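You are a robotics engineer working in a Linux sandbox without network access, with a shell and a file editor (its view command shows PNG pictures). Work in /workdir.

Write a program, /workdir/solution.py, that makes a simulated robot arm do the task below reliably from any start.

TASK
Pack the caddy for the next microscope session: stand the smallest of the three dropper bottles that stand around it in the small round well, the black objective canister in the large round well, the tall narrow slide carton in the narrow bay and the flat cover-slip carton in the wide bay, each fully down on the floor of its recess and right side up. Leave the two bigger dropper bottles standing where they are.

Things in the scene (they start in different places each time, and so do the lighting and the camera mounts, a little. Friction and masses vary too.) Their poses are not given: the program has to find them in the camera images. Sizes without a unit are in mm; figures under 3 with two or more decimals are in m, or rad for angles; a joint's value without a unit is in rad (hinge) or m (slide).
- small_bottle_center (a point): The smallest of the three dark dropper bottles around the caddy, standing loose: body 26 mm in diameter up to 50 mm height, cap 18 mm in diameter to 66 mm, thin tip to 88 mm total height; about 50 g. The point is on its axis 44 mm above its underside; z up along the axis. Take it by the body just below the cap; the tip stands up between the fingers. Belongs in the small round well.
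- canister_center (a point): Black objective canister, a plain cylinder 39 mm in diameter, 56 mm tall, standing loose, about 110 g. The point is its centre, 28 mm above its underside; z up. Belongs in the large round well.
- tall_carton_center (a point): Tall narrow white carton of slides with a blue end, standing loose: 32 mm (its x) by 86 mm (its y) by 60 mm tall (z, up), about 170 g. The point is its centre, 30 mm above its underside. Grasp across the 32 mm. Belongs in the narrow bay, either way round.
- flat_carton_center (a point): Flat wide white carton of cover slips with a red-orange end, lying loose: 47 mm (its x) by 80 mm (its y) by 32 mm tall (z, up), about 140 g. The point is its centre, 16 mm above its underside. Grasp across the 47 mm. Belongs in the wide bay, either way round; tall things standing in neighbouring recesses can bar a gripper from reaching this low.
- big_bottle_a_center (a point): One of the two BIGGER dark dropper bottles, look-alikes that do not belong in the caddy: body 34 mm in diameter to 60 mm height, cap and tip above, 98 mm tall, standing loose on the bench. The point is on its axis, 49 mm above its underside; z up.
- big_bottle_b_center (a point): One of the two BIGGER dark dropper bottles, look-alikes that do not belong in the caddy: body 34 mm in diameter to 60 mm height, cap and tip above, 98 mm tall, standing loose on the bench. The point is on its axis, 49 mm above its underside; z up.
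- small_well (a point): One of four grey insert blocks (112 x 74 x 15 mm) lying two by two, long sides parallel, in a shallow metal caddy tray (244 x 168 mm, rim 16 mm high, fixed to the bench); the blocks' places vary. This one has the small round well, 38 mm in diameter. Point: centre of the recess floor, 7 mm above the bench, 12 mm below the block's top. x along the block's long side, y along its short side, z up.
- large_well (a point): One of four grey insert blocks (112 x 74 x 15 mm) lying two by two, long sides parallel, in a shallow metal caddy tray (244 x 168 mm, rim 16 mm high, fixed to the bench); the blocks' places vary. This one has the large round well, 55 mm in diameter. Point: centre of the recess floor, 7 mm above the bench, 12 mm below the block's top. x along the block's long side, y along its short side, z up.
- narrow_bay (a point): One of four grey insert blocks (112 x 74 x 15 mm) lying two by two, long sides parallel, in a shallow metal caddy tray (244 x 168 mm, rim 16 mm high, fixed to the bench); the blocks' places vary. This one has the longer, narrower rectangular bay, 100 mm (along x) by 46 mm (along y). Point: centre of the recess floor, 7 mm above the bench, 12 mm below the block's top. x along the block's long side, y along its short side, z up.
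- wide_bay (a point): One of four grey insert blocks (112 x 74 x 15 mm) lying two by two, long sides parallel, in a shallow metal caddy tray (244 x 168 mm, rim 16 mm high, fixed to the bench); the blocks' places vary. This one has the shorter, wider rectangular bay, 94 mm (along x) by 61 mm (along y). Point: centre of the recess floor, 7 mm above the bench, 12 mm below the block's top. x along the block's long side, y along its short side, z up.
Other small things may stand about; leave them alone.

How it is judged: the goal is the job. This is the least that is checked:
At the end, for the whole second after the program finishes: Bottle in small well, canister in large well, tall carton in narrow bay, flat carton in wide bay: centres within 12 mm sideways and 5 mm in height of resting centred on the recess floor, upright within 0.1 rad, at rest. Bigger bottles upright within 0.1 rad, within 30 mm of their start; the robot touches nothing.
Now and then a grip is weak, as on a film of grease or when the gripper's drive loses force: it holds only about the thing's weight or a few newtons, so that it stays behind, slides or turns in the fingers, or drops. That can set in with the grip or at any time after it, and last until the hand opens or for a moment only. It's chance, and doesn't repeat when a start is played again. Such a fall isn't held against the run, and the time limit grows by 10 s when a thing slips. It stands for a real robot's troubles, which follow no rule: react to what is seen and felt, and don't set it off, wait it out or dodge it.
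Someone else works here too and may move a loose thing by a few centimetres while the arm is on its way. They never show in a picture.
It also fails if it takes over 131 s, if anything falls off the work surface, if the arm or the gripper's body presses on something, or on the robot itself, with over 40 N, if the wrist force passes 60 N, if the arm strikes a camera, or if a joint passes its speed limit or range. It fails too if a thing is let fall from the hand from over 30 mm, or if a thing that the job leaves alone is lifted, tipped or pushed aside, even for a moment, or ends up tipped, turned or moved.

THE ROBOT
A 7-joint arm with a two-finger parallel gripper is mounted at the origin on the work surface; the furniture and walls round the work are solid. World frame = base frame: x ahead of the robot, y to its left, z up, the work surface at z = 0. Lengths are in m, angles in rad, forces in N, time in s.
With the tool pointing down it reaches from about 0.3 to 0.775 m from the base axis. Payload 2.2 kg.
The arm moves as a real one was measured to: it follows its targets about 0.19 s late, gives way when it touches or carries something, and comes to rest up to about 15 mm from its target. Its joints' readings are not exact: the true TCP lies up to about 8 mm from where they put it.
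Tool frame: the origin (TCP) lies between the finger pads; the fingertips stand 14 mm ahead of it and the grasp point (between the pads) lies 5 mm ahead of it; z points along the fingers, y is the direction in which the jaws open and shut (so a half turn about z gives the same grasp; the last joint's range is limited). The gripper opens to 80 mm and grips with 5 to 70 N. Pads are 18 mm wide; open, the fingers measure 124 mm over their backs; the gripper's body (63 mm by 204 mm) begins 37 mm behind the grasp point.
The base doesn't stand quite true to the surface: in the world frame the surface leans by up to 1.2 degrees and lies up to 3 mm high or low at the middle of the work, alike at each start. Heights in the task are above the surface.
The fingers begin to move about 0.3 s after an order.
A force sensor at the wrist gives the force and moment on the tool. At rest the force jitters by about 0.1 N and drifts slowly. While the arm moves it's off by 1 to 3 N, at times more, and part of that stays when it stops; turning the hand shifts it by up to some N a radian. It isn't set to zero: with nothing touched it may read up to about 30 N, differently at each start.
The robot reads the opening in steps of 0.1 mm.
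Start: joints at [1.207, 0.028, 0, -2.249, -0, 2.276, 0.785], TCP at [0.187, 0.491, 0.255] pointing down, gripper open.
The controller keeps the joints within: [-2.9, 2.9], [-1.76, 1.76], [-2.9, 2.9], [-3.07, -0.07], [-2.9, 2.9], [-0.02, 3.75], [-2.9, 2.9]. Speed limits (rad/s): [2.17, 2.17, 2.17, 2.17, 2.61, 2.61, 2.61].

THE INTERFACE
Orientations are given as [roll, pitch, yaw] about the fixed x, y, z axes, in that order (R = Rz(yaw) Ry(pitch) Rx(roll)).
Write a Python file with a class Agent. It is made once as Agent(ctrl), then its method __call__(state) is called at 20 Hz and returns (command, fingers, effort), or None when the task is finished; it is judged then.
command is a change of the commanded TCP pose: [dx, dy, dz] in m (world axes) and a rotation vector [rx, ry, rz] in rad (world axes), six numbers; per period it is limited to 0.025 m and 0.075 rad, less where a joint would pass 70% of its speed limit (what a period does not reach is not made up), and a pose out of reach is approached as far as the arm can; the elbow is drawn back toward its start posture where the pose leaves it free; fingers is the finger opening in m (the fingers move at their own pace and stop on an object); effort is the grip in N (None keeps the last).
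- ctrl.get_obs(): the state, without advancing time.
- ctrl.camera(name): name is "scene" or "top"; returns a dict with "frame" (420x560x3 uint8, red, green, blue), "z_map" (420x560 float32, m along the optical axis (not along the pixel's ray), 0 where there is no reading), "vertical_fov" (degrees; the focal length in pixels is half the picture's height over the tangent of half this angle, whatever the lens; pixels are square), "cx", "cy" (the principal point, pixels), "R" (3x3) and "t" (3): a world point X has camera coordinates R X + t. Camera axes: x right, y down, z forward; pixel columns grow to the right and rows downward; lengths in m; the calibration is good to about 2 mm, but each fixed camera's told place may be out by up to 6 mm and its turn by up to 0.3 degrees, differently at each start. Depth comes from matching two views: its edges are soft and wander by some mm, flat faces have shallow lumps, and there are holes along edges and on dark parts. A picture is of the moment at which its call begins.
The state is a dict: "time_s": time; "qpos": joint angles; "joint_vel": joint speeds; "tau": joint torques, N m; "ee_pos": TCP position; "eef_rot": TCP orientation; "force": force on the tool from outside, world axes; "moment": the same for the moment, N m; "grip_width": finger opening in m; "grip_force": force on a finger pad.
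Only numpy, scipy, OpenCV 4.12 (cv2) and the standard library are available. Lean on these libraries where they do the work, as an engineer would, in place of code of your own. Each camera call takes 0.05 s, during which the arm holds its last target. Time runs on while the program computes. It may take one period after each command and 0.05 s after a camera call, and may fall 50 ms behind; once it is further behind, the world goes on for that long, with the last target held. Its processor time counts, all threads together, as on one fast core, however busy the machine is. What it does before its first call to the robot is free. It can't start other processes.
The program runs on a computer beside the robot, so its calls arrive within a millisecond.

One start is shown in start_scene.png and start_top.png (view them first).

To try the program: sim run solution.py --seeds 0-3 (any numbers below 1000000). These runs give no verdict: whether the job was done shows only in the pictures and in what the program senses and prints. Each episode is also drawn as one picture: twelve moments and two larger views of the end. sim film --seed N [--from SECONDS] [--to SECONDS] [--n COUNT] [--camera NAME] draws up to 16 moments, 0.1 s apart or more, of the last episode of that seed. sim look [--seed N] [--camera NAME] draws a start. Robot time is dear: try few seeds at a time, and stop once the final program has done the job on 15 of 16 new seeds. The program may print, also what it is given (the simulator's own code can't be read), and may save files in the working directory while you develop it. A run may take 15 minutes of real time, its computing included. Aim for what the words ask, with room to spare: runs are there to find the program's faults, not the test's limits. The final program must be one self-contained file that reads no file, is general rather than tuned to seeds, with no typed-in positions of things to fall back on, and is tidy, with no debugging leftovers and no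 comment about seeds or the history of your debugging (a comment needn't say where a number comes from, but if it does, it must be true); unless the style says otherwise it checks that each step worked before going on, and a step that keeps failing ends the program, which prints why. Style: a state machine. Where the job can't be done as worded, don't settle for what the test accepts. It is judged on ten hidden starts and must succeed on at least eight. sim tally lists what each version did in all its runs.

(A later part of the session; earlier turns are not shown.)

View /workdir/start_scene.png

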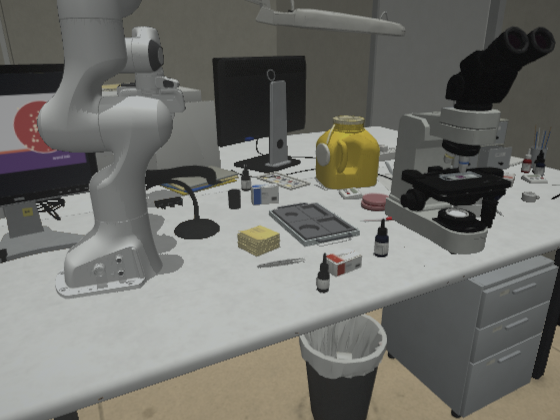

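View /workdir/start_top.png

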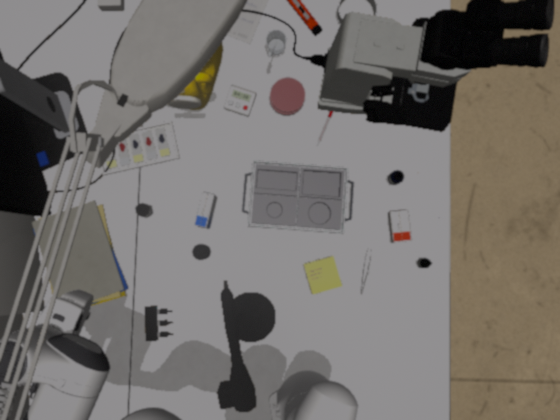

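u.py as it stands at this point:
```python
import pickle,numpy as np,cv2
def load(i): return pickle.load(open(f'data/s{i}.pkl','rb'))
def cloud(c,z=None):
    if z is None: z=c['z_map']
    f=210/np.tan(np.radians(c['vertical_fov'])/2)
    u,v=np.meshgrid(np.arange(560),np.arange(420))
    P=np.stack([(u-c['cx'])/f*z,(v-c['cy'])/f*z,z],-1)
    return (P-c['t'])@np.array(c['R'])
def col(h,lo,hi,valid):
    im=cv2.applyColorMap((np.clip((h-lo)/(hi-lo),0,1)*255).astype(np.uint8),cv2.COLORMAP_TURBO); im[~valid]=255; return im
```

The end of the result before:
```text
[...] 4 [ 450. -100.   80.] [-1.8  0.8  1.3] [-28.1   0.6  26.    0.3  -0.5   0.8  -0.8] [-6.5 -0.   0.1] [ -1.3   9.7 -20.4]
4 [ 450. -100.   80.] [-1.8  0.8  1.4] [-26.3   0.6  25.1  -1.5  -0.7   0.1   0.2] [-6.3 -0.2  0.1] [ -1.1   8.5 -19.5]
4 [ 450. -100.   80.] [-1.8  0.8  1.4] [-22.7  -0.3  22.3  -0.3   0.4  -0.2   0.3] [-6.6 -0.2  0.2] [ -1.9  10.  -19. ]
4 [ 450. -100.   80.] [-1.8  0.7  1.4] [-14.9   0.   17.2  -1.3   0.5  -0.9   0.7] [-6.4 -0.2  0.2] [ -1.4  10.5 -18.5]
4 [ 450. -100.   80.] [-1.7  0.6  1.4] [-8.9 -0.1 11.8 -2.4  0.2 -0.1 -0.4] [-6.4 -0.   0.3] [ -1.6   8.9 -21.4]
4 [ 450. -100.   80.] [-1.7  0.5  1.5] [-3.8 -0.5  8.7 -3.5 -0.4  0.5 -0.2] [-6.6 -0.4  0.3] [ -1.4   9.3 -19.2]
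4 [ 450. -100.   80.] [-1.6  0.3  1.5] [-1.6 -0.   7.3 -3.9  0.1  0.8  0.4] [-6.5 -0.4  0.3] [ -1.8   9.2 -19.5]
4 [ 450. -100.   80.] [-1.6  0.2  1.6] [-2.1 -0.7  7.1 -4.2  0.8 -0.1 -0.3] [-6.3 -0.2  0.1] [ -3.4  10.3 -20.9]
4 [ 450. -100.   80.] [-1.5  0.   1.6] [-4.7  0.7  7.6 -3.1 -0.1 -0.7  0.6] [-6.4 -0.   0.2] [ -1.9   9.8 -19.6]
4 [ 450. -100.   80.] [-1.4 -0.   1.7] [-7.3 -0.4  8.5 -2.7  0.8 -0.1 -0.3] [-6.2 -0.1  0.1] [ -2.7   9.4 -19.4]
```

```bash
cd /workdir; cat > solution.py <<'E'
"""Pack the microscope caddy.

The top camera finds the caddy and the loose things.  Touching the floor and walls of one recess
ties the camera's frame to the arm's.  The scene camera, which can see under the hand, watches for
things that are moved or that slip.  Agent holds the state machine.

"Bench coordinates" are x and y as the top camera sees them, and height above the bench.
"""
import itertools
from collections import deque
from dataclasses import dataclass

import cv2
import numpy as np
from scipy import ndimage, optimize
from scipy.spatial.transform import Rotation

DT = 0.05
UP = np.array([0.0, 0.0, 1.0])

# Gripper; heights are measured from the grasp point.
GRASP_AHEAD = 0.005
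TIP_DROP = 0.009
PALM_RISE = 0.037
MAX_OPENING = 0.08
GRIP_FORCE = 35.0

# Caddy.
TRAY = (0.244, 0.168)
BLOCK = (0.112, 0.074)
SLOTS = np.array([[1, 1], [1, -1], [-1, 1], [-1, -1]]) * [0.057, 0.038]
FLOOR = 0.007
BLOCK_TOP = 0.019

WORK_RADIUS = 0.48   # loose things are looked for this far from the caddy
MAX_TRIES = 5        # grasps per thing


@dataclass(frozen=True)
class Kind:
    """A sort of thing.  Sizes are (length, width); the jaws shut across the width."""
    name: str
    size: tuple
    height: float
    round: bool
    recess: tuple = ()
    grasp_heights: tuple = ()   # of the grasp point over the underside, best first
    band: tuple = ()            # colour channels (strong, weak) of a carton's coloured end


FLAT = Kind("flat carton", (0.080, 0.047), 0.032, False, (0.094, 0.061), (0.025, 0.029), (0, 1))
TALL = Kind("tall carton", (0.086, 0.032), 0.060, False, (0.100, 0.046), (0.038, 0.050), (2, 0))
CANISTER = Kind("canister", (0.039, 0.039), 0.056, True, (0.055, 0.055), (0.036, 0.046))
BOTTLE = Kind("small bottle", (0.026, 0.026), 0.088, True, (0.038, 0.038), (0.0535,))
BIG_BOTTLE = Kind("big bottle", (0.034, 0.034), 0.098, True)
PACKING_ORDER = (FLAT, CANISTER, TALL, BOTTLE)   # low things first, so that none bars the hand
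BAND_OFFSET = 0.34   # centre of a carton to centre of its coloured end, in carton lengths


@dataclass
class Thing:
    """Where a thing stands: centre, heading of its length, and height of its underside."""
    kind: Kind
    xy: np.ndarray
    yaw: float = 0.0
    base: float = 0.0
    tilt: float = 0.0


class Failure(Exception):
    """The job cannot go on."""


# ---------------------------------------------------------------- geometry

def rot2(angle):
    c, s = np.cos(angle), np.sin(angle)
    return np.array([[c, -s], [s, c]])


def heading(angle):
    return np.array([np.cos(angle), np.sin(angle)])


def bearing(xy):
    return np.arctan2(xy[1], xy[0])


def grid(half_x, half_y, step):
    """Points over a centred rectangle, edges included, shaped (rows, columns, 2)."""
    x, y = (np.linspace(-h, h, 2 * int(np.ceil(h / step - 1e-6)) + 1) for h in (half_x, half_y))
    return np.stack(np.meshgrid(x, y), -1)


def inside(points, size, is_round=False):
    x, y = points[..., 0], points[..., 1]
    if is_round:
        return np.hypot(x, y) <= size[0] / 2
    return (abs(x) <= size[0] / 2) & (abs(y) <= size[1] / 2)


def outline(size, is_round=False):
    """Points on a circle or rectangle, with their outward normals."""
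    if is_round:
        normals = heading(np.linspace(0, 2 * np.pi, 40, endpoint=False)).T
        return normals * size[0] / 2, normals
    normals = np.repeat([[1, 0], [0, 1], [-1, 0], [0, -1]], 12, 0)
    along = np.tile(np.linspace(-0.85, 0.85, 12), 4)[:, None]
    return (normals + along * normals[:, ::-1]) * size / 2, normals


def hand_yaws(yaw, xy):
    """The yaws, half turns apart, that the last joint can reach at xy."""
    return [a for a in yaw + np.pi * np.arange(-3, 4) if -1.85 < a - bearing(xy) < 3.0]


# ---------------------------------------------------------------- seeing

class View:
    """One camera's pictures, averaged, with their geometry."""

    def __init__(self, shots, plane=None):
        shot = shots[0]
        self.R, self.t = np.asarray(shot["R"], float), np.asarray(shot["t"], float)
        self.eye = -self.R.T @ self.t
        self.focal = shot["frame"].shape[0] / 2 / np.tan(np.radians(shot["vertical_fov"]) / 2)
        self.centre = np.array([shot["cx"], shot["cy"]])
        self.rgb = np.mean([s["frame"] for s in shots], 0, dtype=np.float32)
        self.grey = cv2.cvtColor(self.rgb, cv2.COLOR_RGB2GRAY)
        z = np.array([s["z_map"] for s in shots])
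        self.depth = z.sum(0) / np.maximum((z > 0).sum(0), 1).astype(np.float32)
        v, u = np.indices(self.depth.shape)
        self.rays = np.dstack([(np.dstack([u, v]) - self.centre) / self.focal, np.ones(u.shape)]) @ self.R
        self.plane = self.fit_bench() if plane is None else plane
        # Holes lie on edges and on dark things, so they take the nearest depth around them.
        near = ndimage.minimum_filter(np.where(self.depth > 0, self.depth, np.inf), 7)
        filled = np.where(self.depth > 0, self.depth, np.where(np.isfinite(near), near, 0))
        self.xyz = self.eye + self.rays * cv2.medianBlur(filled.astype(np.float32), 3)[..., None]
        self.height = self.xyz[..., 2] - self.bench(self.xyz)
        self.white = np.median(self.grey[abs(self.height) < 0.005])

    def fit_bench(self):
        """The bench within reach, as z = a x + b y + c."""
        depth = self.depth[::3, ::3]
        p = (self.eye + self.rays[::3, ::3] * depth[..., None])[depth > 0]
        reach = np.hypot(p[:, 0], p[:, 1])
        p = p[(reach > 0.25) & (reach < 0.775) & (p[:, 0] > 0.1) & (abs(p[:, 2]) < 0.03)]
        design, keep = np.c_[p[:, :2], np.ones(len(p))], np.ones(len(p), bool)
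        for tolerance in (0.01, 0.007, 0.005, 0.005, 0.005, 0.005):
            plane = np.linalg.lstsq(design[keep], p[keep, 2])[0]
            keep = abs(design @ plane - p[:, 2]) < tolerance
        return plane

    def bench(self, points):
        return points[..., :2] @ self.plane[:2] + self.plane[2]

    def project(self, xy, height):
        c = np.concatenate([xy, (self.bench(xy) + height)[..., None]], -1) @ self.R.T + self.t
        return c[..., :2] / c[..., 2:] * self.focal + self.centre

    def sample(self, image, xy, height):
        """The image's values where bench points appear."""
        uv = self.project(xy, height)
        return ndimage.map_coordinates(image, [uv[..., 1], uv[..., 0]], order=1, mode="nearest")

    def unproject(self, mask, height):
        """Bench x and y of the masked pixels, if they lie at the given height."""
        rays = self.rays[mask]
        run = (self.bench(self.eye) + height - self.eye[2]) / (rays[:, 2] - rays[:, :2] @ self.plane[:2])
        return self.eye[:2] + rays[:, :2] * run[:, None]


class Caddy:
    """The tray's pose and the place of each kind's recess."""

    def __init__(self, top):
        pose = self.locate_tray(top)
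        fits = [self.fit_outlines(top, pose, slots) for slots in self.likely_layouts(top, pose)]
        score, pose, slots = max(fits, key=lambda fit: fit[0])
        if score < 0.3:
            raise Failure("the caddy's recesses were not found")
        self.xy, self.yaw = pose[:2], pose[2]
        self.recess = {k: self.xy + rot2(self.yaw) @ s for k, s in zip(PACKING_ORDER, slots)}

    @staticmethod
    def locate_tray(top):
        """Rough pose: a tray-sized low plateau with bare bench around it."""
        points = grid(0.24, 0.4, 0.005) + [0.53, 0.0]
        height = np.clip(top.sample(top.height, points, 0.015), 0, 0.03)
        likeness = -abs(height - 0.015).astype(np.float32)
        found = []
        for yaw in np.radians(np.arange(0, 180, 4)):
            local = grid(0.175, 0.175, 0.005) @ rot2(yaw)
            tray = inside(local, TRAY)
            border = inside(local, np.add(TRAY, 0.04)) & ~tray
            response = cv2.filter2D(likeness, -1, tray / tray.sum() - border / border.sum())
            found.append((response.max(), *points.reshape(-1, 2)[response.argmax()], yaw))
        return np.array(max(found)[1:])

    @staticmethod
    def likely_layouts(top, pose):
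        """The orders of the four blocks that best explain the depth picture."""
        local = grid(BLOCK[0] / 2, BLOCK[1] / 2, 0.002)
        heights = [top.sample(top.height, (local + s) @ rot2(pose[2]).T + pose[:2], 0.015) for s in SLOTS]
        hollows = [ndimage.gaussian_filter(inside(local, k.recess, k.round) * (BLOCK_TOP - FLOOR), 1.5)
                   for k in PACKING_ORDER]
        misfit = np.array([[np.var(h + hollow) for h in heights] for hollow in hollows])
        orders = sorted(itertools.permutations(range(4)), key=lambda o: misfit[range(4), o].sum())
        return [SLOTS[list(o)] for o in orders[:3]]

    @staticmethod
    def fit_outlines(top, pose, slots):
        """Fine pose: each recess is drawn by a line darker than the block around it."""
        outlines = [outline(k.recess, k.round) for k in PACKING_ORDER]
        points = np.vstack([o[0] + s for o, s in zip(outlines, slots)])
        normals = np.vstack([o[1] for o in outlines])
        pairs = np.array([points + 0.003 * normals, points - 0.001 * normals])
        shade, unit = np.log(top.grey + 1), np.array([0.001, 0.001, 0.01])

        def cost(step):
            p = pose + step * unit
            outer, inner = top.sample(shade, pairs @ rot2(p[2]).T + p[:2], BLOCK_TOP)
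            return -np.tanh((outer - inner) / 0.08).mean()

        start = optimize.brute(cost, [(-8, 8)] * 3, Ns=7, finish=None)
        simplex = start + np.vstack([np.zeros(3), np.eye(3)])
        fit = optimize.minimize(cost, start, method="Nelder-Mead",
                                options={"initial_simplex": simplex, "xatol": 0.05, "fatol": 1e-3})
        return -fit.fun, pose + fit.x * unit, slots

    def ground(self, kind, xy):
        """Height at which a thing of this kind comes to stand at xy."""
        for owner, centre in self.recess.items():
            room = np.subtract(owner.recess, kind.size) + 0.008
            if room.min() > 0.008 and inside((xy - centre) @ rot2(self.yaw), room, owner.round):
                return FLOOR
        return BLOCK_TOP if inside((xy - self.xy) @ rot2(self.yaw), TRAY) else 0.0


def blobs(mask, least, most):
    count, labels, stats, _ = cv2.connectedComponentsWithStats(mask.astype(np.uint8))
    return [labels == i for i in range(1, count) if least <= stats[i, cv2.CC_STAT_AREA] <= most]


def find_carton(top, kind, caddy):
    """A carton, from its coloured end and the raised face that the end belongs to."""
    colour = (top.rgb[..., kind.band[0]] - top.rgb[..., kind.band[1]]) / top.white
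    near = np.linalg.norm(top.xyz[..., :2] - caddy.xy, axis=-1) < WORK_RADIUS
    ends = []
    for blob in blobs((colour > 0.15) & near & (top.height < 0.12), 40, 500):
        blob &= colour > 0.55 * np.percentile(colour[blob], 80)
        height = np.percentile(top.height[blob], 70)
        purity = np.median(colour[blob] / top.rgb[blob, kind.band[0]] * top.white)
        if height > 0.023 and purity > 0.4 and blob.sum() > 40:
            ends.append((purity * blob.sum(), height, blob))
    if not ends:
        return None
    _, height, blob = max(ends, key=lambda end: end[0])
    end = top.unproject(blob, height).mean(0)
    length, width = kind.size
    to_centre = np.array([BAND_OFFSET * length, 0.0])
    face = grid(length / 2 - 0.004, width / 2 - 0.004, 0.003).reshape(-1, 2)
    edge, normals = outline(kind.size)

    def sample(image, local, yaw):
        return top.sample(image, (local + to_centre) @ rot2(yaw).T + end, height)

    def raised(yaw):
        return -np.minimum(abs(sample(top.height, face, yaw) - height), 0.025).mean()

    def sharp(yaw):
        inner, outer = (sample(top.grey, edge + d * normals, yaw) for d in (-0.002, 0.002))
        return np.tanh((inner - outer) / top.white / 0.1).mean()

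    yaw = max(np.radians(np.arange(-180, 180, 4)), key=raised)
    yaw = max(yaw + np.radians(np.arange(-10, 10.5, 1)), key=lambda a: sharp(a) + 30 * raised(a))
    core = grid(length / 2 - 0.009, width / 2 - 0.008, 0.003).reshape(-1, 2)
    *slope, level = np.linalg.lstsq(np.c_[core, np.ones(len(core))], sample(top.height, core, yaw))[0]
    return Thing(kind, end + rot2(yaw) @ to_centre, yaw, level - kind.height, np.hypot(*slope))


def find_cylinders(top, caddy):
    """The canister and the bottles: dark, raised, round, and told apart by their width."""
    shade = top.grey / top.white
    near = np.linalg.norm(top.xyz[..., :2] - caddy.xy, axis=-1) < WORK_RADIUS
    things = []
    for blob in blobs((shade < 0.45) & near & (top.height > 0.032) & (top.height < 0.125), 20, 450):
        black = np.percentile(shade[blob], 20)
        around = cv2.dilate(blob.astype(np.uint8), np.ones((9, 9), np.uint8)) > 0
        light = np.percentile(shade[around], 85)
        dark = blobs(around & (shade < black + 0.3 * (light - black)), 15, 450)
        if not dark or black > 0.6 * light:
            continue
        mask = max(dark, key=lambda m: (m & blob).sum())
        width, length = 4 * np.sqrt(np.linalg.eigvalsh(np.cov(top.unproject(mask, 0.04).T)))
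        if not 0.015 < width < 0.043 or length > 1.7 * width:
            continue
        kind = BOTTLE if width < 0.0258 else BIG_BOTTLE if width < 0.033 else CANISTER
        middle = {BOTTLE: 0.043, BIG_BOTTLE: 0.052, CANISTER: 0.028}[kind]   # of the dark part
        base = caddy.ground(kind, top.unproject(mask, middle + FLOOR).mean(0))
        things.append(Thing(kind, top.unproject(mask, middle + base).mean(0), base=base))
    return things


def find_things(top, caddy):
    cartons = [find_carton(top, kind, caddy) for kind in (FLAT, TALL)]
    cartons = [c for c in cartons if c is not None]
    for carton in cartons:
        carton.measured = carton.base
        carton.base = caddy.ground(carton.kind, carton.xy)
    return cartons + find_cylinders(top, caddy)


# ---------------------------------------------------------------- planning

class Terrain:
    """Height map of everything that the hand must keep clear of."""
    CELL = 0.004
    POINTS = grid(0.5, 0.7, CELL) + [0.4, 0.0]

    def __init__(self, heights):
        self.heights, self.grown = heights, {}

    @classmethod
    def survey(cls, top, caddy, things, hand_xy):
        """The fixed scene: without the loose things, the arm, or what hangs far overhead."""
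        xy, height = top.xyz[..., :2].reshape(-1, 2), top.height.ravel()
        along = np.clip(xy @ hand_xy / (hand_xy @ hand_xy), 0, 1)
        arm = (np.linalg.norm(xy - along[:, None] * hand_xy, axis=1) < 0.2) & (height > 0.22)
        keep = (height > 0.012) & (height < 0.45) & ~arm
        heights = np.zeros(cls.POINTS.shape[:2], np.float32)
        np.maximum.at(heights, cls.cells(xy[keep]), height[keep])
        for thing in things:
            heights[cls.footprint(thing, 0.016)] = 0
        heights[inside((cls.POINTS - caddy.xy) @ rot2(caddy.yaw), np.add(TRAY, [0.05, 0.012]))] = BLOCK_TOP
        return cls(heights)

    @classmethod
    def cells(cls, xy):
        index = np.rint((xy - cls.POINTS[0, 0]) / cls.CELL).astype(int)
        rows, columns = cls.POINTS.shape[:2]
        return np.clip(index[..., 1], 0, rows - 1), np.clip(index[..., 0], 0, columns - 1)

    @classmethod
    def footprint(cls, thing, margin=0.0):
        local = (cls.POINTS - thing.xy) @ rot2(thing.yaw)
        return inside(local, np.add(thing.kind.size, 2 * margin), thing.kind.round)

    def plus(self, things):
        heights = self.heights.copy()
        for thing in things:
            covered = self.footprint(thing)
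            heights[covered] = np.maximum(heights[covered], thing.base + thing.kind.height)
        return Terrain(heights)

    def lowest(self, xy, yaw, parts, margin):
        """Lowest height of the grasp point at each pose that keeps all parts a margin aside of things."""
        if margin not in self.grown:
            side = 2 * round(margin / self.CELL) + 1
            disc = cv2.getStructuringElement(cv2.MORPH_ELLIPSE, (side, side))
            self.grown[margin] = cv2.dilate(self.heights, disc)
        xy = np.atleast_2d(xy)
        lowest = np.zeros(len(xy))
        for (points, rise), turn in ((parts, np.atleast_1d(yaw)), (WRIST, bearing(xy.T))):
            world = xy[:, None] + np.einsum("ijn,pj->npi", rot2(turn), points)
            lowest = np.maximum(lowest, (self.grown[margin][self.cells(world)] - rise).max(1))
        return lowest

    def room(self, xy, yaw, height, parts):
        """The widest sideways margin, up to 16 mm, that the parts have at a pose; negative if none."""
        fits = [m for m in (0.0, 0.004, 0.008, 0.012, 0.016) if self.lowest(xy, yaw, parts, m)[0] <= height - 0.002]
        return max(fits, default=-1.0)

    def route(self, start, goal, parts, clearance):
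        """A low, short path between two (x, y, yaw); rows are (x, y, height, yaw)."""
        s = np.linspace(0, 1, 33)
        line = start[:2] + s[:, None] * (goal[:2] - start[:2])
        aside = rot2(np.pi / 2) @ (goal[:2] - start[:2])
        routes = []
        for bend, turn in itertools.product((0, -0.15, 0.15, -0.3, 0.3), ((0, 1), (0, 0.6), (0.4, 1))):
            xy = line + bend * np.sin(np.pi * s)[:, None] * aside
            if np.linalg.norm(xy, axis=1).min() < min(0.3, *np.linalg.norm(xy[[0, -1]], axis=1)) - 0.01:
                continue
            yaw = np.interp(s, turn, (start[2], goal[2]))
            run = np.r_[0, np.cumsum(np.linalg.norm(np.diff(xy, axis=0), axis=1))]
            need = self.lowest(xy, yaw, parts, 0.016) + clearance
            height = (need - 0.6 * np.maximum(abs(run - run[:, None]) - 0.015, 0)).max(1)
            cost = height.max() + height.mean() + 0.1 * run[-1] + 0.003 * (turn != (0, 1))
            routes.append((cost, np.c_[xy, height, yaw]))
        return min(routes, key=lambda route: route[0])[1]


def slabs(*boxes):
    """Sample points of level boxes (half x, half y, underside's height, centre), with those heights."""
    points = [grid(hx, hy, 0.011).reshape(-1, 2) + centre for hx, hy, _, centre in boxes]
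    return np.vstack(points), np.repeat([box[2] for box in boxes], [len(p) for p in points])


def hand_parts(opening, *load):
    return slabs((0.010, opening / 2 + 0.012, -TIP_DROP, 0), (0.012, opening / 2 + 0.022, 0.012, 0),
                 (0.032, 0.102, PALM_RISE, 0), (0.055, 0.055, 0.095, 0), *load)


WRIST = slabs((0.055, 0.085, 0.155, (-0.088, 0.03)))   # x points away from the base


@dataclass
class Plan:
    """How one thing is taken and set down."""
    thing: Thing
    shift: float        # of the grasp point from the thing's centre, along the hand's x
    height: float       # of the grasp point over the thing's underside
    pick_yaw: float
    place_yaw: float
    opening: float
    room: float
    cost: float

    @property
    def pick_xy(self):
        return self.thing.xy + self.shift * heading(self.pick_yaw)

    @property
    def release_opening(self):
        return self.thing.kind.size[1] + 0.014


def plan_transfer(thing, terrain, caddy):
    """The grasp with most room for the hand, both at the thing and at its recess."""
    kind = thing.kind
    well, opening = caddy.recess[kind], min(kind.size[1] + 0.04, MAX_OPENING)
    picking, placing = hand_parts(opening), hand_parts(kind.size[1] + 0.014)
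    if kind.round:
        picks = places = np.radians(np.arange(-75, 106, 15))
    else:
        picks, places = hand_yaws(thing.yaw, thing.xy), hand_yaws(caddy.yaw, well)
    plans = []
    for rank, height in enumerate(kind.grasp_heights):
        for shift in (0.0,) if kind.round else (0.0, -0.01, 0.01, -0.02, 0.02):
            def rooms(xy, base, yaws, parts):
                return {a: terrain.room(xy + shift * heading(a), a, base + height, parts) for a in yaws}
            at_pick, at_place = rooms(thing.xy, thing.base, picks, picking), rooms(well, FLOOR, places, placing)
            for a, b in itertools.product(picks, places):
                room = min(at_pick[a], at_place[b])
                cost = -room + 0.3 * abs(shift) + 0.003 * rank + 0.001 * abs(a - b) + 0.0007 * abs(a)
                plans.append(Plan(thing, shift, height, a, b, opening, room, cost))
    return min(plans, key=lambda plan: plan.cost)


# ---------------------------------------------------------------- moving

class Arm:
    """Follows a reference pose of the grasp point, making up for joint friction and sag.

    Its moves are generators that yield once per control period.
    """
    LINKS = ((0, 0.333, 0), (0, 0, -1), (0, 0.316, 1), (0.0825, 0, 1),
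             (-0.0825, 0.384, -1), (0, 0, 1), (0.088, 0, 1))   # a, d, twist in quarter turns
    STEERED = [0, 1, 3, 4, 5, 6]   # the third joint is left to the controller
    STICTION = np.array([0.002, 0.015, 0.011, 0.014, 0.014, 0.010])
    LAG = 4   # periods

    def __init__(self, state):
        self.forces = deque(maxlen=6)
        self.sense(state)
        self.commanded = self.tcp, self.rotation
        self.trim = np.zeros(6)
        self.opening = MAX_OPENING
        self.stop()

    def sense(self, state):
        self.state = state
        self.rotation = Rotation.from_euler("xyz", state["eef_rot"])
        self.tcp = np.array(state["ee_pos"])
        self.position = self.tcp + GRASP_AHEAD * self.rotation.apply(UP)
        self.forces.append(np.array(state["force"]))
        self.width = state["grip_width"]

    def stop(self):
        """Make the present pose the reference."""
        self.goal, self.yaw = self.position.copy(), getattr(self, "yaw", self.state["eef_rot"][2])
        self.past = deque([self.reference()] * self.LAG, maxlen=self.LAG)

    def reference(self):
        rotation = Rotation.from_euler("xyz", [np.pi, 0, self.yaw])
        return self.goal - GRASP_AHEAD * rotation.apply(UP), rotation

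    def jacobian(self):
        frame, origins, axes = np.eye(4), [], []
        for (a, d, twist), q in zip(self.LINKS, self.state["qpos"]):
            ca, sa, c, s = 1 - abs(twist), twist, np.cos(q), np.sin(q)
            frame = frame @ [[c, -s, 0, a], [s * ca, c * ca, -sa, -d * sa], [s * sa, c * sa, ca, d * ca], [0, 0, 0, 1]]
            origins.append(frame[:3, 3])
            axes.append(frame[:3, 2])
        return np.hstack([np.cross(axes, self.tcp - origins), axes]).T[:, self.STEERED]

    @staticmethod
    def difference(a, b):
        return np.r_[a[0] - b[0], (a[1] * b[1].inv()).as_rotvec()]

    def command(self):
        reference = self.reference()
        velocity = self.difference(reference, self.past[-1]) / DT
        limit = np.repeat([0.004, 0.015], 3)
        error = np.clip(self.difference(self.past[0], (self.tcp, self.rotation)), -limit, limit)
        travel = self.difference(reference, self.past[0]) / (self.LAG * DT)
        self.past.append(reference)
        calm = 1 / (1 + np.sum((travel / np.repeat([0.04, 0.15], 3)) ** 2))
        self.trim = np.clip(self.trim + 2.5 * calm * error * DT, -4 * limit, 4 * limit)
        jacobian = self.jacobian()
        urge = np.linalg.lstsq(jacobian, velocity / 0.02 + error / 0.003, rcond=1e-3)[0]
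        lead = self.trim + 0.25 * error + jacobian @ (self.STICTION * np.clip(urge, -1, 1))
        target = reference[0] + lead[:3], Rotation.from_rotvec(lead[3:]) * reference[1]
        step = self.difference(target, self.commanded)
        step /= max(1, np.linalg.norm(step[:3]) / 0.024, np.linalg.norm(step[3:]) / 0.072)
        self.commanded = self.commanded[0] + step[:3], Rotation.from_rotvec(step[3:]) * self.commanded[1]
        return step

    def wait(self, seconds):
        for _ in range(round(seconds / DT)):
            yield

    def follow(self, waypoints, speed, ramp=0.4):
        """Pass smoothly through rows of (x, y, z, yaw)."""
        path = np.vstack([np.r_[self.goal, self.yaw], waypoints])
        legs = np.diff(path, axis=0)
        times = np.r_[0, np.cumsum(np.maximum(np.linalg.norm(legs[:, :3], axis=1) / speed, abs(legs[:, 3]) / 1.1))]
        window = np.hanning(round(ramp / DT) + 3)[1:-1]
        ticks = np.arange(1 - len(window), np.ceil(times[-1] / DT) + len(window)) * DT
        for pose in np.transpose([np.convolve(np.interp(ticks, times, c), window / window.sum(), "valid")
                                  for c in path.T]):
            self.goal, self.yaw = pose[:3], pose[3]
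            yield

    def move(self, position, speed, ramp=0.3):
        yield from self.follow([np.r_[position, self.yaw]], speed, ramp)

    def settle(self, tolerance=0.0012, patience=1.0):
        """Wait until the hand has stayed near the reference for a moment."""
        steady = 0
        for _ in range(round(patience / DT)):
            yield
            steady = steady + 1 if np.linalg.norm(self.position - self.goal) < tolerance else 0
            if steady == 3:
                return

    def feel(self, direction, distance, speed, force=3.0):
        """Advance until something resists; returns the position then, or None if nothing did."""
        start, zero, trim = self.goal, np.mean(self.forces, 0), self.trim.copy()
        for tick in range(1, int(distance / speed / DT) + self.LAG + 3):
            self.goal = start + direction * min(tick * speed * DT, distance)
            yield
            push = [(zero - f) @ direction for f in list(self.forces)[-2:]]
            if min(push) > force or push[-1] > 2 * force:
                self.stop()
                self.trim = trim
                return self.position.copy()
        return None

    def set_fingers(self, opening):
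        """Order an opening and wait until the fingers have come to rest."""
        self.opening = opening
        yield from self.wait(0.4)
        for _ in range(30):
            before = self.width
            yield
            if abs(self.width - before) < 0.0003:
                return


# ---------------------------------------------------------------- the job

class Agent:
    """State machine.  Each state is a generator that returns the next state, or None when done."""

    def __init__(self, ctrl):
        self.ctrl = ctrl
        self.arm = None
        self.machine = self.run()
        self.offset = np.zeros(3)   # from bench coordinates to the arm's
        self.tries = dict.fromkeys(PACKING_ORDER, 0)

    def __call__(self, state):
        if self.arm is None:
            self.arm = Arm(state)
        else:
            self.arm.sense(state)
        try:
            next(self.machine)
        except StopIteration:
            return None
        return self.arm.command(), self.arm.opening, GRIP_FORCE

    def run(self):
        self.state = self.survey
        try:
            while self.state is not None:
                self.state = yield from self.state()
        except Failure as reason:
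            self.say(f"giving up: {reason}")

    def say(self, text):
        print(f"{self.arm.state['time_s']:6.1f} s  {text}")

    # ---- helpers

    def photograph(self, camera, count, plane=None):
        return View([self.ctrl.camera(camera) for _ in range(count)], plane)

    def to_arm(self, xy, height):
        return np.concatenate([xy, (xy @ self.plane[:2] + self.plane[2] + height)[..., None]], -1) + self.offset

    def to_bench(self, position):
        p = position - self.offset
        return p[:2], p[2] - p[:2] @ self.plane[:2] - self.plane[2]

    def travel(self, xy, yaw, height, terrain, parts, clearance=0.025, speed=0.35):
        """Go over the terrain to xy, ending at the given height or as much higher as is safe."""
        arm = self.arm
        here, level = self.to_bench(arm.goal)
        route = terrain.route(np.r_[here, arm.yaw], np.r_[xy, yaw], parts, clearance)
        if route[0, 2] > level + 0.003:
            yield from arm.move(self.to_arm(here, route[0, 2]), min(speed, 0.2))
        route[:, 2] = np.maximum(route[:, 2], np.linspace(level, height, len(route)))
        yield from arm.follow(np.c_[self.to_arm(route[:, :2], route[:, 2]), route[:, 3]], speed)

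    def is_packed(self, thing):
        kind = thing.kind
        local = (thing.xy - self.caddy.recess[kind]) @ rot2(self.caddy.yaw)
        return thing.base == FLOOR and inside(local, np.subtract(kind.recess, kind.size) + 0.008, kind.round)

    # ---- states

    def survey(self):
        """Map the bench from the start pose."""
        top, scene = self.photograph("top", 6), self.photograph("scene", 2)
        self.top_plane, self.scene_plane = top.plane, scene.plane
        self.caddy = Caddy(top)
        self.plane = (top.plane + scene.plane) / 2
        self.things = find_things(top, self.caddy)
        self.fixed = Terrain.survey(top, self.caddy, self.things, self.arm.position[:2])
        yield
        return self.calibrate

    def calibrate(self):
        """Feel the floor and the four walls of the wide bay with the fingertips."""
        arm, centre = self.arm, self.caddy.recess[FLAT]
        yaw = min(hand_yaws(self.caddy.yaw + np.pi / 2, centre), key=abs)
        arm.opening = 0.03
        yield from self.travel(centre, yaw, 0.05, self.fixed.plus(self.things), hand_parts(MAX_OPENING))
        yield from arm.move(self.to_arm(centre, 0.04), 0.1)
        yield from arm.settle(0.002)
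        floor = yield from arm.feel(-UP, 0.045, 0.025)
        if floor is None:
            raise Failure("the floor of the wide bay was not felt")
        middle = floor + 0.005 * UP
        yield from arm.move(middle, 0.05, 0.2)
        for axis, span in ((np.r_[heading(yaw), 0], 0.04), (np.r_[heading(yaw + np.pi / 2), 0], 0.048)):
            walls = []
            for side in (axis, -axis):
                yield from arm.settle(0.002, 0.5)
                wall = yield from arm.feel(side, 0.045, 0.025)
                if wall is None:
                    raise Failure("a wall of the wide bay was not felt")
                walls.append(wall)
                middle += side * ((wall - middle) @ side - span / 2)
                yield from arm.move(middle - side * (span / 2 - 0.008) * (len(walls) == 1), 0.08, 0.2)
            middle += axis * ((np.mean(walls, 0) - middle) @ axis)
            self.say(f"span {(walls[0] - walls[1]) @ axis * 1000:.1f}")
        self.offset = np.r_[middle[:2], floor[2]] - self.to_arm(centre, FLOOR + TIP_DROP)
        self.say(f"camera to arm: {np.round(self.offset * 1000, 1)} mm")
        return self.look

    def look(self):
        """Draw back out of the top camera's way, find the things, and choose the next."""
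        arm = self.arm
        lookout = 0.32 * heading(bearing(self.caddy.xy) - 0.15)
        yield from self.travel(lookout, np.clip(arm.yaw, -0.8, 0.8), 0.13,
                               self.fixed.plus(self.things), hand_parts(arm.opening))
        yield from arm.wait(0.2)
        self.top = self.photograph("top", 4, self.top_plane)
        self.things = find_things(self.top, self.caddy)
        plans = []
        for kind in PACKING_ORDER:
            found = [t for t in self.things if t.kind is kind]
            if len(found) != 1:
                raise Failure(f"{len(found)} things look like the {kind.name}")
            if not self.is_packed(found[0]) and not (plans and plans[-1].room >= 0.008):
                plans.append(plan_transfer(found[0], self.terrain_without(found[0]), self.caddy))
        if not plans:
            self.say("all four are seen in their recesses")
            return None
        self.plan = max(plans, key=lambda plan: min(plan.room, 0.008))
        thing = self.plan.thing
        self.tries[thing.kind] += 1
        if self.plan.room < 0 or self.tries[thing.kind] > MAX_TRIES:
            raise Failure(f"the {thing.kind.name} could not be packed")
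        self.terrain = self.terrain_without(thing)
        self.say(f"fetching the {thing.kind.name}")
        return self.approach

    def terrain_without(self, thing):
        return self.fixed.plus([t for t in self.things if t is not thing])

    def approach(self):
        """Bring the open fingers down around the thing."""
        arm, plan, thing = self.arm, self.plan, self.plan.thing
        arm.opening = plan.opening
        over = thing.base + thing.kind.height + TIP_DROP + 0.015
        yield from self.travel(plan.pick_xy, plan.pick_yaw, over, self.fixed.plus(self.things),
                               hand_parts(plan.opening), 0.015)
        yield from arm.move(self.to_arm(plan.pick_xy, over), 0.12)
        yield from arm.settle(0.002, 0.6)
        grasp = self.to_arm(plan.pick_xy, thing.base + plan.height)
        touch = yield from arm.feel(-UP, arm.goal[2] - grasp[2] - 0.006, 0.06, 4.0)
        if touch is None:
            touch = yield from arm.feel(-UP, 0.006, 0.015)
        if touch is not None:
            self.say(f"touch {touch[2] - grasp[2]:.4f}")
            if touch[2] > grasp[2] + 0.005:
                return self.let_go
            yield from arm.move(touch + 0.002 * UP, 0.03, 0.1)
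        yield from arm.settle()
        return self.grasp

    def grasp(self):
        """Shut the fingers and check that they stopped at the thing's width."""
        arm, kind = self.arm, self.plan.thing.kind
        yield from arm.set_fingers(0.0)
        yield from arm.wait(0.15)
        if abs(arm.width - kind.size[1]) > 0.003:
            self.say(f"the fingers stopped at {arm.width * 1000:.0f} mm, not on the {kind.name}")
            return self.let_go
        self.held_height = self.to_bench(arm.position)[1] - self.plan.thing.base
        return self.carry

    def carry(self):
        """Take the thing, low over whatever is below it, to its recess."""
        arm, plan, kind = self.arm, self.plan, self.plan.thing.kind
        self.target = self.caddy.recess[kind] + plan.shift * heading(plan.place_yaw)
        parts = hand_parts(kind.size[1], (kind.size[0] / 2, kind.size[1] / 2, -self.held_height, (-plan.shift, 0)))
        over = BLOCK_TOP + self.held_height + 0.01
        for _ in self.travel(self.target, plan.place_yaw, 0, self.terrain, parts, 0.012, 0.15):
            yield
            if abs(arm.width - kind.size[1]) > 0.004:
                self.say("lost it")
                arm.stop()
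                return self.let_go
        yield from arm.move(self.to_arm(self.target, over), 0.08, 0.2)
        return self.insert

    def insert(self):
        """Lower the thing until it stands; if that is on the block's top, try beside that spot."""
        arm, plan = self.arm, self.plan
        seated = self.to_arm(self.target, FLOOR + self.held_height)
        for nudge in np.array([[0, 0], [1, 0], [-1, 0], [0, 1], [0, -1], [2, 0], [-2, 0]]) * 0.005:
            if nudge.any():
                yield from arm.move(arm.goal + 0.005 * UP, 0.05, 0.1)
                yield from arm.move(np.r_[seated[:2] + rot2(plan.place_yaw) @ nudge, arm.goal[2]], 0.05, 0.1)
            yield from arm.settle()
            touch = yield from arm.feel(-UP, arm.goal[2] - seated[2] + 0.005, 0.025)
            self.say(f"insert {np.round((arm.position - seated) * 1000, 1)} {touch is not None}")
            if touch is None or touch[2] < seated[2] + 0.006:
                self.things = [t for t in self.things if t is not plan.thing]
                self.things.append(Thing(plan.thing.kind, self.caddy.recess[plan.thing.kind], self.caddy.yaw, FLOOR))
                return self.let_go
        return self.let_go

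    def let_go(self):
        """Open the fingers and rise straight up off the thing."""
        arm, plan = self.arm, self.plan
        yield from arm.wait(0.1)
        yield from arm.set_fingers(max(arm.opening, plan.release_opening))
        xy, height = self.to_bench(arm.goal)
        yield from arm.move(self.to_arm(xy, max(height, plan.thing.kind.height + BLOCK_TOP + TIP_DROP + 0.008)), 0.12)
        return self.look
E
cat > devtail.py <<'E'

import pickle, time as _t
_A = Agent
class _C:
    def __init__(s,c,o): s.c=c; s.o=o
    def camera(s,n):
        r=s.c.camera(n); s.o.shots.append((n,s.o.arm.state['time_s'],s.o.state.__name__,r)); return r
    def get_obs(s): return s.c.get_obs()
class Agent(_A):
    def __init__(s,ctrl):
        s.log=[]; s.shots=[]; s.txt=[]; super().__init__(_C(ctrl,s))
    def say(s,t): s.txt.append((s.arm.state['time_s'],t)); super().say(t)
    def __call__(s,st):
        try: r=super().__call__(st)
        except Exception:
            import traceback; print(traceback.format_exc()); r=None
        n=getattr(s.state,'__name__','end')
        p=getattr(s,'plan',None)
        if s.log and s.log[-1]['s']!=n:
            if s.log[-1]['s']=='look':
                print('      ',[(t.kind.name[:4],*np.round((t.xy-(s.caddy.recess[t.kind] if t.base==FLOOR else 0))*1e3,1).tolist(),*([round(float(t.yaw),2),round(float(getattr(t,'measured',0))*1e3,1),round(float(t.tilt),2)] if t.kind.band else [])) for t in s.things if t.kind is not BIG_BOTTLE])
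                if n=='approach': print('       plan',np.round([p.shift,p.height,p.pick_yaw,p.place_yaw,p.room],3))
            if SNAP and n in SNAP: s.ctrl.camera('scene')
        s.log.append(dict(st,s=n,k=p.thing.kind.name if p else '',goal=s.arm.goal.copy(),pos=s.arm.position.copy(),yaw=s.arm.yaw,open=s.arm.opening,lag=s.arm.past[0][0]-s.arm.tcp))
        if r is None:
            pickle.dump(dict(log=s.log,shots=s.shots,txt=s.txt,off=s.offset,plane=s.plane),open('data/r%d.pkl'%_t.time_ns(),'wb'))
        return r
SNAP=('approach','grasp','carry','insert','let_go')
E
cat > dr.sh <<'E'
#!/bin/bash
# dr.sh a b
cat solution.py devtail.py > dev.py
for s in "$@"; do sim run dev.py --seeds $s; f=$(ls data/r[0-9]*.pkl 2>/dev/null| tail -1); [ -n "$f" ] && mv $f data/ep$s.pkl; done
E
chmod +x dr.sh
cat > t1.py <<'E'
from u import *; from solution import *; import time
ims=[]
for s in range(16):
    t0=time.time(); top=View(load(s)['top']); t1=time.time(); c=Caddy(top); t2=time.time(); T=find_things(top,c); t3=time.time()
    F=Terrain.survey(top,c,T,np.array([.187,.491]))
    print(s,np.round([t1-t0,t2-t1,t3-t2],2),[(t.kind.name[:3],*np.round(t.xy*1e3).astype(int).tolist(),round(float(t.yaw),2),round(float(t.tilt),2)) for t in T])
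    t0=time.time()
    P=[plan_transfer(t,F.plus([o for o in T if o is not t]),c) for t in T if t.kind.recess]
    print('    ',round(time.time()-t0,2),[(p.thing.kind.name[:3],p.shift,p.height,round(float(p.pick_yaw),2),round(float(p.place_yaw),2),p.room) for p in P])
    if s<4: ims.append(cv2.resize(col(F.plus(T).heights.T[::-1,::-1],0,.25,np.ones((251,351),bool)),None,fx=2.5,fy=2.5,interpolation=0))
cv2.imwrite('pics/a.png',np.vstack([np.hstack(ims[:2]),np.hstack(ims[2:])]))
E
python3 t1.py
```

View /workdir/pics/a.png

```text
0 [0.34 0.91 0.19] [('fla', 448, -221, 0.21, 0.15), ('tal', 468, 264, 0.1, 0.39), ('big', 553, -203, 0.0, 0.0), ('big', 450, 412, 0.0, 0.0), ('sma', 439, 261, 0.0, 0.0), ('sma', 420, -219, 0.0, 0.0), ('sma', 373, 269, 0.0, 0.0), ('can', 352, -275, 0.0, 0.0)]
     0.39 [('fla', 0.02, 0.025, 0.21, 1.42, 0.004), ('tal', 0.02, 0.038, 0.1, 1.42, 0.0), ('sma', 0.0, 0.0535, 0.0, 0.0, -1.0), ('sma', 0.0, 0.0535, 0.0, 0.0, 0.016), ('sma', 0.0, 0.0535, 0.0, 0.0, 0.016), ('can', 0.0, 0.036, 0.0, 0.0, 0.016)]
1 [0.25 0.83 0.19] [('fla', 457, 265, 0.0, 0.14), ('tal', 443, -202, 0.16, 0.08), ('can', 546, -193, 0.0, 0.0), ('big', 440, 417, 0.0, 0.0), ('big', 413, -203, 0.0, 0.0), ('sma', 354, 272, 0.0, 0.0), ('big', 336, -279, 0.0, 0.0), ('sma', 258, 212, 0.0, 0.0)]
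     0.42 [('fla', 0.0, 0.025, 0.0, -1.44, 0.016), ('tal', 0.02, 0.038, 0.16, 1.71, 0.0), ('can', 0.0, 0.036, 0.0, 0.0, 0.016), ('sma', 0.0, 0.0535, 0.0, 0.0, 0.016), ('sma', 0.0, 0.0535, 0.0, 0.0, -1.0)]
2 [0.23 0.84 0.12] [('fla', 458, 252, 0.12, 0.17), ('tal', 439, -220, 0.24, 0.15), ('sma', 545, -215, 0.0, 0.0), ('big', 450, 420, 0.0, 0.0), ('can', 364, 264, 0.0, 0.0), ('big', 340, -281, 0.0, 0.0), ('sma', 257, 201, 0.0, 0.0)]
     0.24 [('fla', 0.0, 0.025, 0.12, 1.6, 0.016), ('tal', 0.0, 0.038, 0.24, 1.6, 0.016), ('sma', 0.0, 0.0535, 0.0, 0.0, 0.016), ('can', 0.0, 0.036, 0.0, 0.0, 0.016), ('sma', 0.0, 0.0535, 0.0, 0.0, -1.0)]
3 [0.17 0.79 0.18] [('fla', 464, 255, -0.07, 0.13), ('tal', 437, -222, -0.09, 0.08), ('big', 551, -213, 0.0, 0.0), ('big', 423, 409, 0.0, 0.0), ('can', 353, 280, 0.0, 0.0), ('sma', 332, -271, 0.0, 0.0)]
     0.27 [('fla', 0.0, 0.025, -0.07, 1.5, 0.016), ('tal', 0.0, 0.038, -0.09, -1.64, 0.016), ('can', 0.0, 0.036, 0.0, 0.0, 0.016), ('sma', 0.0, 0.0535, 0.0, 0.0, 0.016)]
4 [0.21 0.98 0.2 ] [('fla', 434, -208, 0.09, 0.08), ('tal', 456, 272, 0.05, 0.6), ('big', 543, -212, 0.0, 0.0), ('big', 417, 416, 0.0, 0.0), ('can', 355, 272, 0.0, 0.0), ('sma', 334, -268, 0.0, 0.0), ('sma', 260, 209, 0.0, 0.0)]
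     0.37 [('fla', 0.0, 0.025, 0.09, 1.44, 0.016), ('tal', 0.0, 0.038, 0.05, 1.44, 0.016), ('can', 0.0, 0.036, 0.0, 0.0, 0.016), ('sma', 0.0, 0.0535, 0.0, 0.0, 0.016), ('sma', 0.0, 0.0535, 0.0, 0.0, -1.0)]
5 [0.21 0.96 0.18] [('fla', 453, -218, 0.03, 0.1), ('tal', 459, 275, 0.16, 0.61), ('sma', 558, -201, 0.0, 0.0), ('big', 462, 415, 0.0, 0.0), ('sma', 429, 273, 0.0, 0.0), ('big', 371, 271, 0.0, 0.0), ('can', 343, -280, 0.0, 0.0)]
     0.39 [('fla', 0.0, 0.025, 0.03, 1.45, 0.016), ('tal', 0.02, 0.038, 0.16, 1.45, 0.004), ('sma', 0.0, 0.0535, 0.0, 0.0, 0.016), ('sma', 0.0, 0.0535, 0.0, 0.0, -1.0), ('can', 0.0, 0.036, 0.0, 0.0, 0.016)]
6 [0.15 0.79 0.13] [('fla', 463, 261, -0.07, 0.02), ('tal', 444, -220, 0.21, 0.2), ('big', 541, -208, 0.0, 0.0), ('big', 413, 424, 0.0, 0.0), ('sma', 367, 268, 0.0, 0.0), ('can', 333, -281, 0.0, 0.0)]
     0.19 [('fla', 0.0, 0.025, -0.07, -1.6, 0.016), ('tal', 0.0, 0.038, 0.21, 1.54, 0.016), ('sma', 0.0, 0.0535, 0.0, 0.0, 0.016), ('can', 0.0, 0.036, 0.0, 0.0, 0.016)]
7 [0.13 0.87 0.19] [('fla', 452, -223, -0.23, 0.02), ('tal', 461, 259, -0.21, 0.2), ('can', 854, -12, 0.0, 0.0), ('sma', 552, -212, 0.0, 0.0), ('big', 440, 423, 0.0, 0.0), ('sma', 432, 270, 0.0, 0.0), ('sma', 432, 266, 0.0, 0.0), ('can', 368, 267, 0.0, 0.0), ('big', 343, -270, 0.0, 0.0), ('sma', 264, 204, 0.0, 0.0)]
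     0.56 [('fla', 0.0, 0.025, -0.23, -1.65, 0.016), ('tal', 0.02, 0.038, -0.21, -1.65, 0.004), ('can', 0.0, 0.036, 0.0, 0.0, -1.0), ('sma', 0.0, 0.0535, 0.0, 0.0, 0.016), ('sma', 0.0, 0.0535, 0.0, 0.0, -1.0), ('sma', 0.0, 0.0535, 0.0, 0.0, -1.0), ('can', 0.0, 0.036, 0.0, 0.0, 0.016), ('sma', 0.0, 0.0535, 0.0, 0.0, -1.0)]
8 [0.14 0.73 0.16] [('fla', 441, -222, -0.1, 0.07), ('tal', 453, 262, 0.0, 0.19), ('can', 546, -197, 0.0, 0.0), ('big', 430, 407, 0.0, 0.0), ('sma', 359, 278, 0.0, 0.0), ('big', 335, -275, 0.0, 0.0)]
     0.27 [('fla', 0.0, 0.025, -0.1, 1.46, 0.016), ('tal', 0.0, 0.038, 0.0, 1.46, 0.016), ('can', 0.0, 0.036, 0.0, 0.0, 0.016), ('sma', 0.0, 0.0535, 0.0, 0.0, 0.016)]
9 [0.35 0.87 0.16] [('fla', 462, 258, 0.09, 0.07), ('tal', 436, -222, -0.05, 0.31), ('sma', 545, -215, 0.0, 0.0), ('big', 467, 402, 0.0, 0.0), ('big', 366, 261, 0.0, 0.0), ('can', 336, -290, 0.0, 0.0), ('can', 167, 167, 0.0, 0.0)]
     0.37 [('fla', 0.0, 0.025, 0.09, 1.66, 0.016), ('tal', 0.0, 0.038, -0.05, -1.49, 0.016), ('sma', 0.0, 0.0535, 0.0, 0.0, 0.016), ('can', 0.0, 0.036, 0.0, 0.0, 0.016), ('can', 0.0, 0.036, 0.0, 0.0, -1.0)]
10 [0.77 1.02 0.21] [('fla', 446, -226, 0.24, 0.1), ('tal', 465, 272, 0.12, 0.31), ('can', 865, -11, 0.0, 0.0), ('big', 563, -196, 0.0, 0.0), ('big', 464, 406, 0.0, 0.0), ('can', 359, 274, 0.0, 0.0), ('sma', 349, -280, 0.0, 0.0), ('sma', 271, 211, 0.0, 0.0)]
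     0.54 [('fla', 0.0, 0.025, 0.24, 1.65, 0.016), ('tal', 0.0, 0.038, 0.12, 1.65, 0.012), ('can', 0.0, 0.036, 0.0, 0.0, -1.0), ('can', 0.0, 0.036, 0.0, 0.0, 0.016), ('sma', 0.0, 0.0535, 0.0, 0.0, 0.016), ('sma', 0.0, 0.0535, 0.0, 0.0, -1.0)]
11 [0.24 0.78 0.16] [('fla', 467, 273, 0.23, 0.03), ('tal', 436, -210, -0.24, 0.06), ('can', 852, -10, 0.0, 0.0), ('big', 553, -193, 0.0, 0.0), ('sma', 439, 270, 0.0, 0.0), ('big', 421, 426, 0.0, 0.0), ('sma', 409, -201, 0.0, 0.0), ('can', 354, 282, 0.0, 0.0), ('sma', 341, -268, 0.0, 0.0)]
     0.5 [('fla', 0.02, 0.025, 0.23, 1.47, 0.004), ('tal', 0.02, 0.038, -0.24, -1.67, 0.004), ('can', 0.0, 0.036, 0.0, 0.0, -1.0), ('sma', 0.0, 0.0535, 0.0, 0.0, 0.016), ('sma', 0.0, 0.0535, 0.0, 0.0, -1.0), ('can', 0.0, 0.036, 0.0, 0.0, 0.016), ('sma', 0.0, 0.0535, 0.0, 0.0, 0.016)]
12 [0.18 0.96 0.21] [('fla', 452, 259, -0.16, 0.07), ('tal', 435, -225, 0.24, 0.09), ('big', 540, -208, 0.0, 0.0), ('big', 421, 412, 0.0, 0.0), ('sma', 425, 268, 0.0, 0.0), ('sma', 407, -236, 0.0, 0.0), ('can', 359, 268, 0.0, 0.0), ('sma', 326, -275, 0.0, 0.0)]
     0.41 [('fla', 0.02, 0.025, -0.16, 1.43, 0.0), ('tal', 0.02, 0.038, 0.24, 1.43, 0.0), ('sma', 0.0, 0.0535, 0.0, 0.0, 0.016), ('sma', 0.0, 0.0535, 0.0, 0.0, -1.0), ('can', 0.0, 0.036, 0.0, 0.0, 0.016), ('sma', 0.0, 0.0535, 0.0, 0.0, 0.016)]
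13 [0.55 0.68 0.13] [('fla', 459, 268, -0.09, 0.04), ('tal', 449, -224, 0.05, 0.06), ('sma', 559, -204, 0.0, 0.0), ('big', 457, 415, 0.0, 0.0), ('big', 356, 282, 0.0, 0.0), ('can', 334, -280, 0.0, 0.0)]
     0.19 [('fla', 0.0, 0.025, -0.09, -1.64, 0.016), ('tal', 0.0, 0.038, 0.05, 1.5, 0.016), ('sma', 0.0, 0.0535, 0.0, 0.0, 0.016), ('can', 0.0, 0.036, 0.0, 0.0, 0.016)]
14 [0.48 0.86 0.19] [('fla', 454, -216, -0.14, 0.1), ('tal', 466, 277, 0.09, 0.31), ('big', 845, -3, 0.0, 0.0), ('sma', 548, -203, 0.0, 0.0), ('sma', 438, 277, 0.0, 0.0), ('big', 416, 432, 0.0, 0.0), ('can', 364, 287, 0.0, 0.0), ('big', 333, -267, 0.0, 0.0), ('big', 256, 211, 0.0, 0.0)]
     0.38 [('fla', 0.0, 0.025, -0.14, -1.46, 0.016), ('tal', 0.02, 0.038, 0.09, -1.46, 0.0), ('sma', 0.0, 0.0535, 0.0, 0.0, 0.016), ('sma', 0.0, 0.0535, 0.0, 0.0, -1.0), ('can', 0.0, 0.036, 0.0, 0.0, 0.016)]
15 [0.32 0.65 0.12] [('fla', 442, -222, -0.14, 0.04), ('tal', 454, 272, -0.19, 0.08), ('big', 544, -191, 0.0, 0.0), ('big', 460, 405, 0.0, 0.0), ('sma', 349, 272, 0.0, 0.0), ('can', 337, -280, 0.0, 0.0)]
     0.17 [('fla', 0.0, 0.025, -0.14, -1.7, 0.016), ('tal', 0.0, 0.038, -0.19, 1.44, 0.012), ('sma', 0.0, 0.0535, 0.0, 0.0, 0.016), ('can', 0.0, 0.036, 0.0, 0.0, 0.016)]
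```

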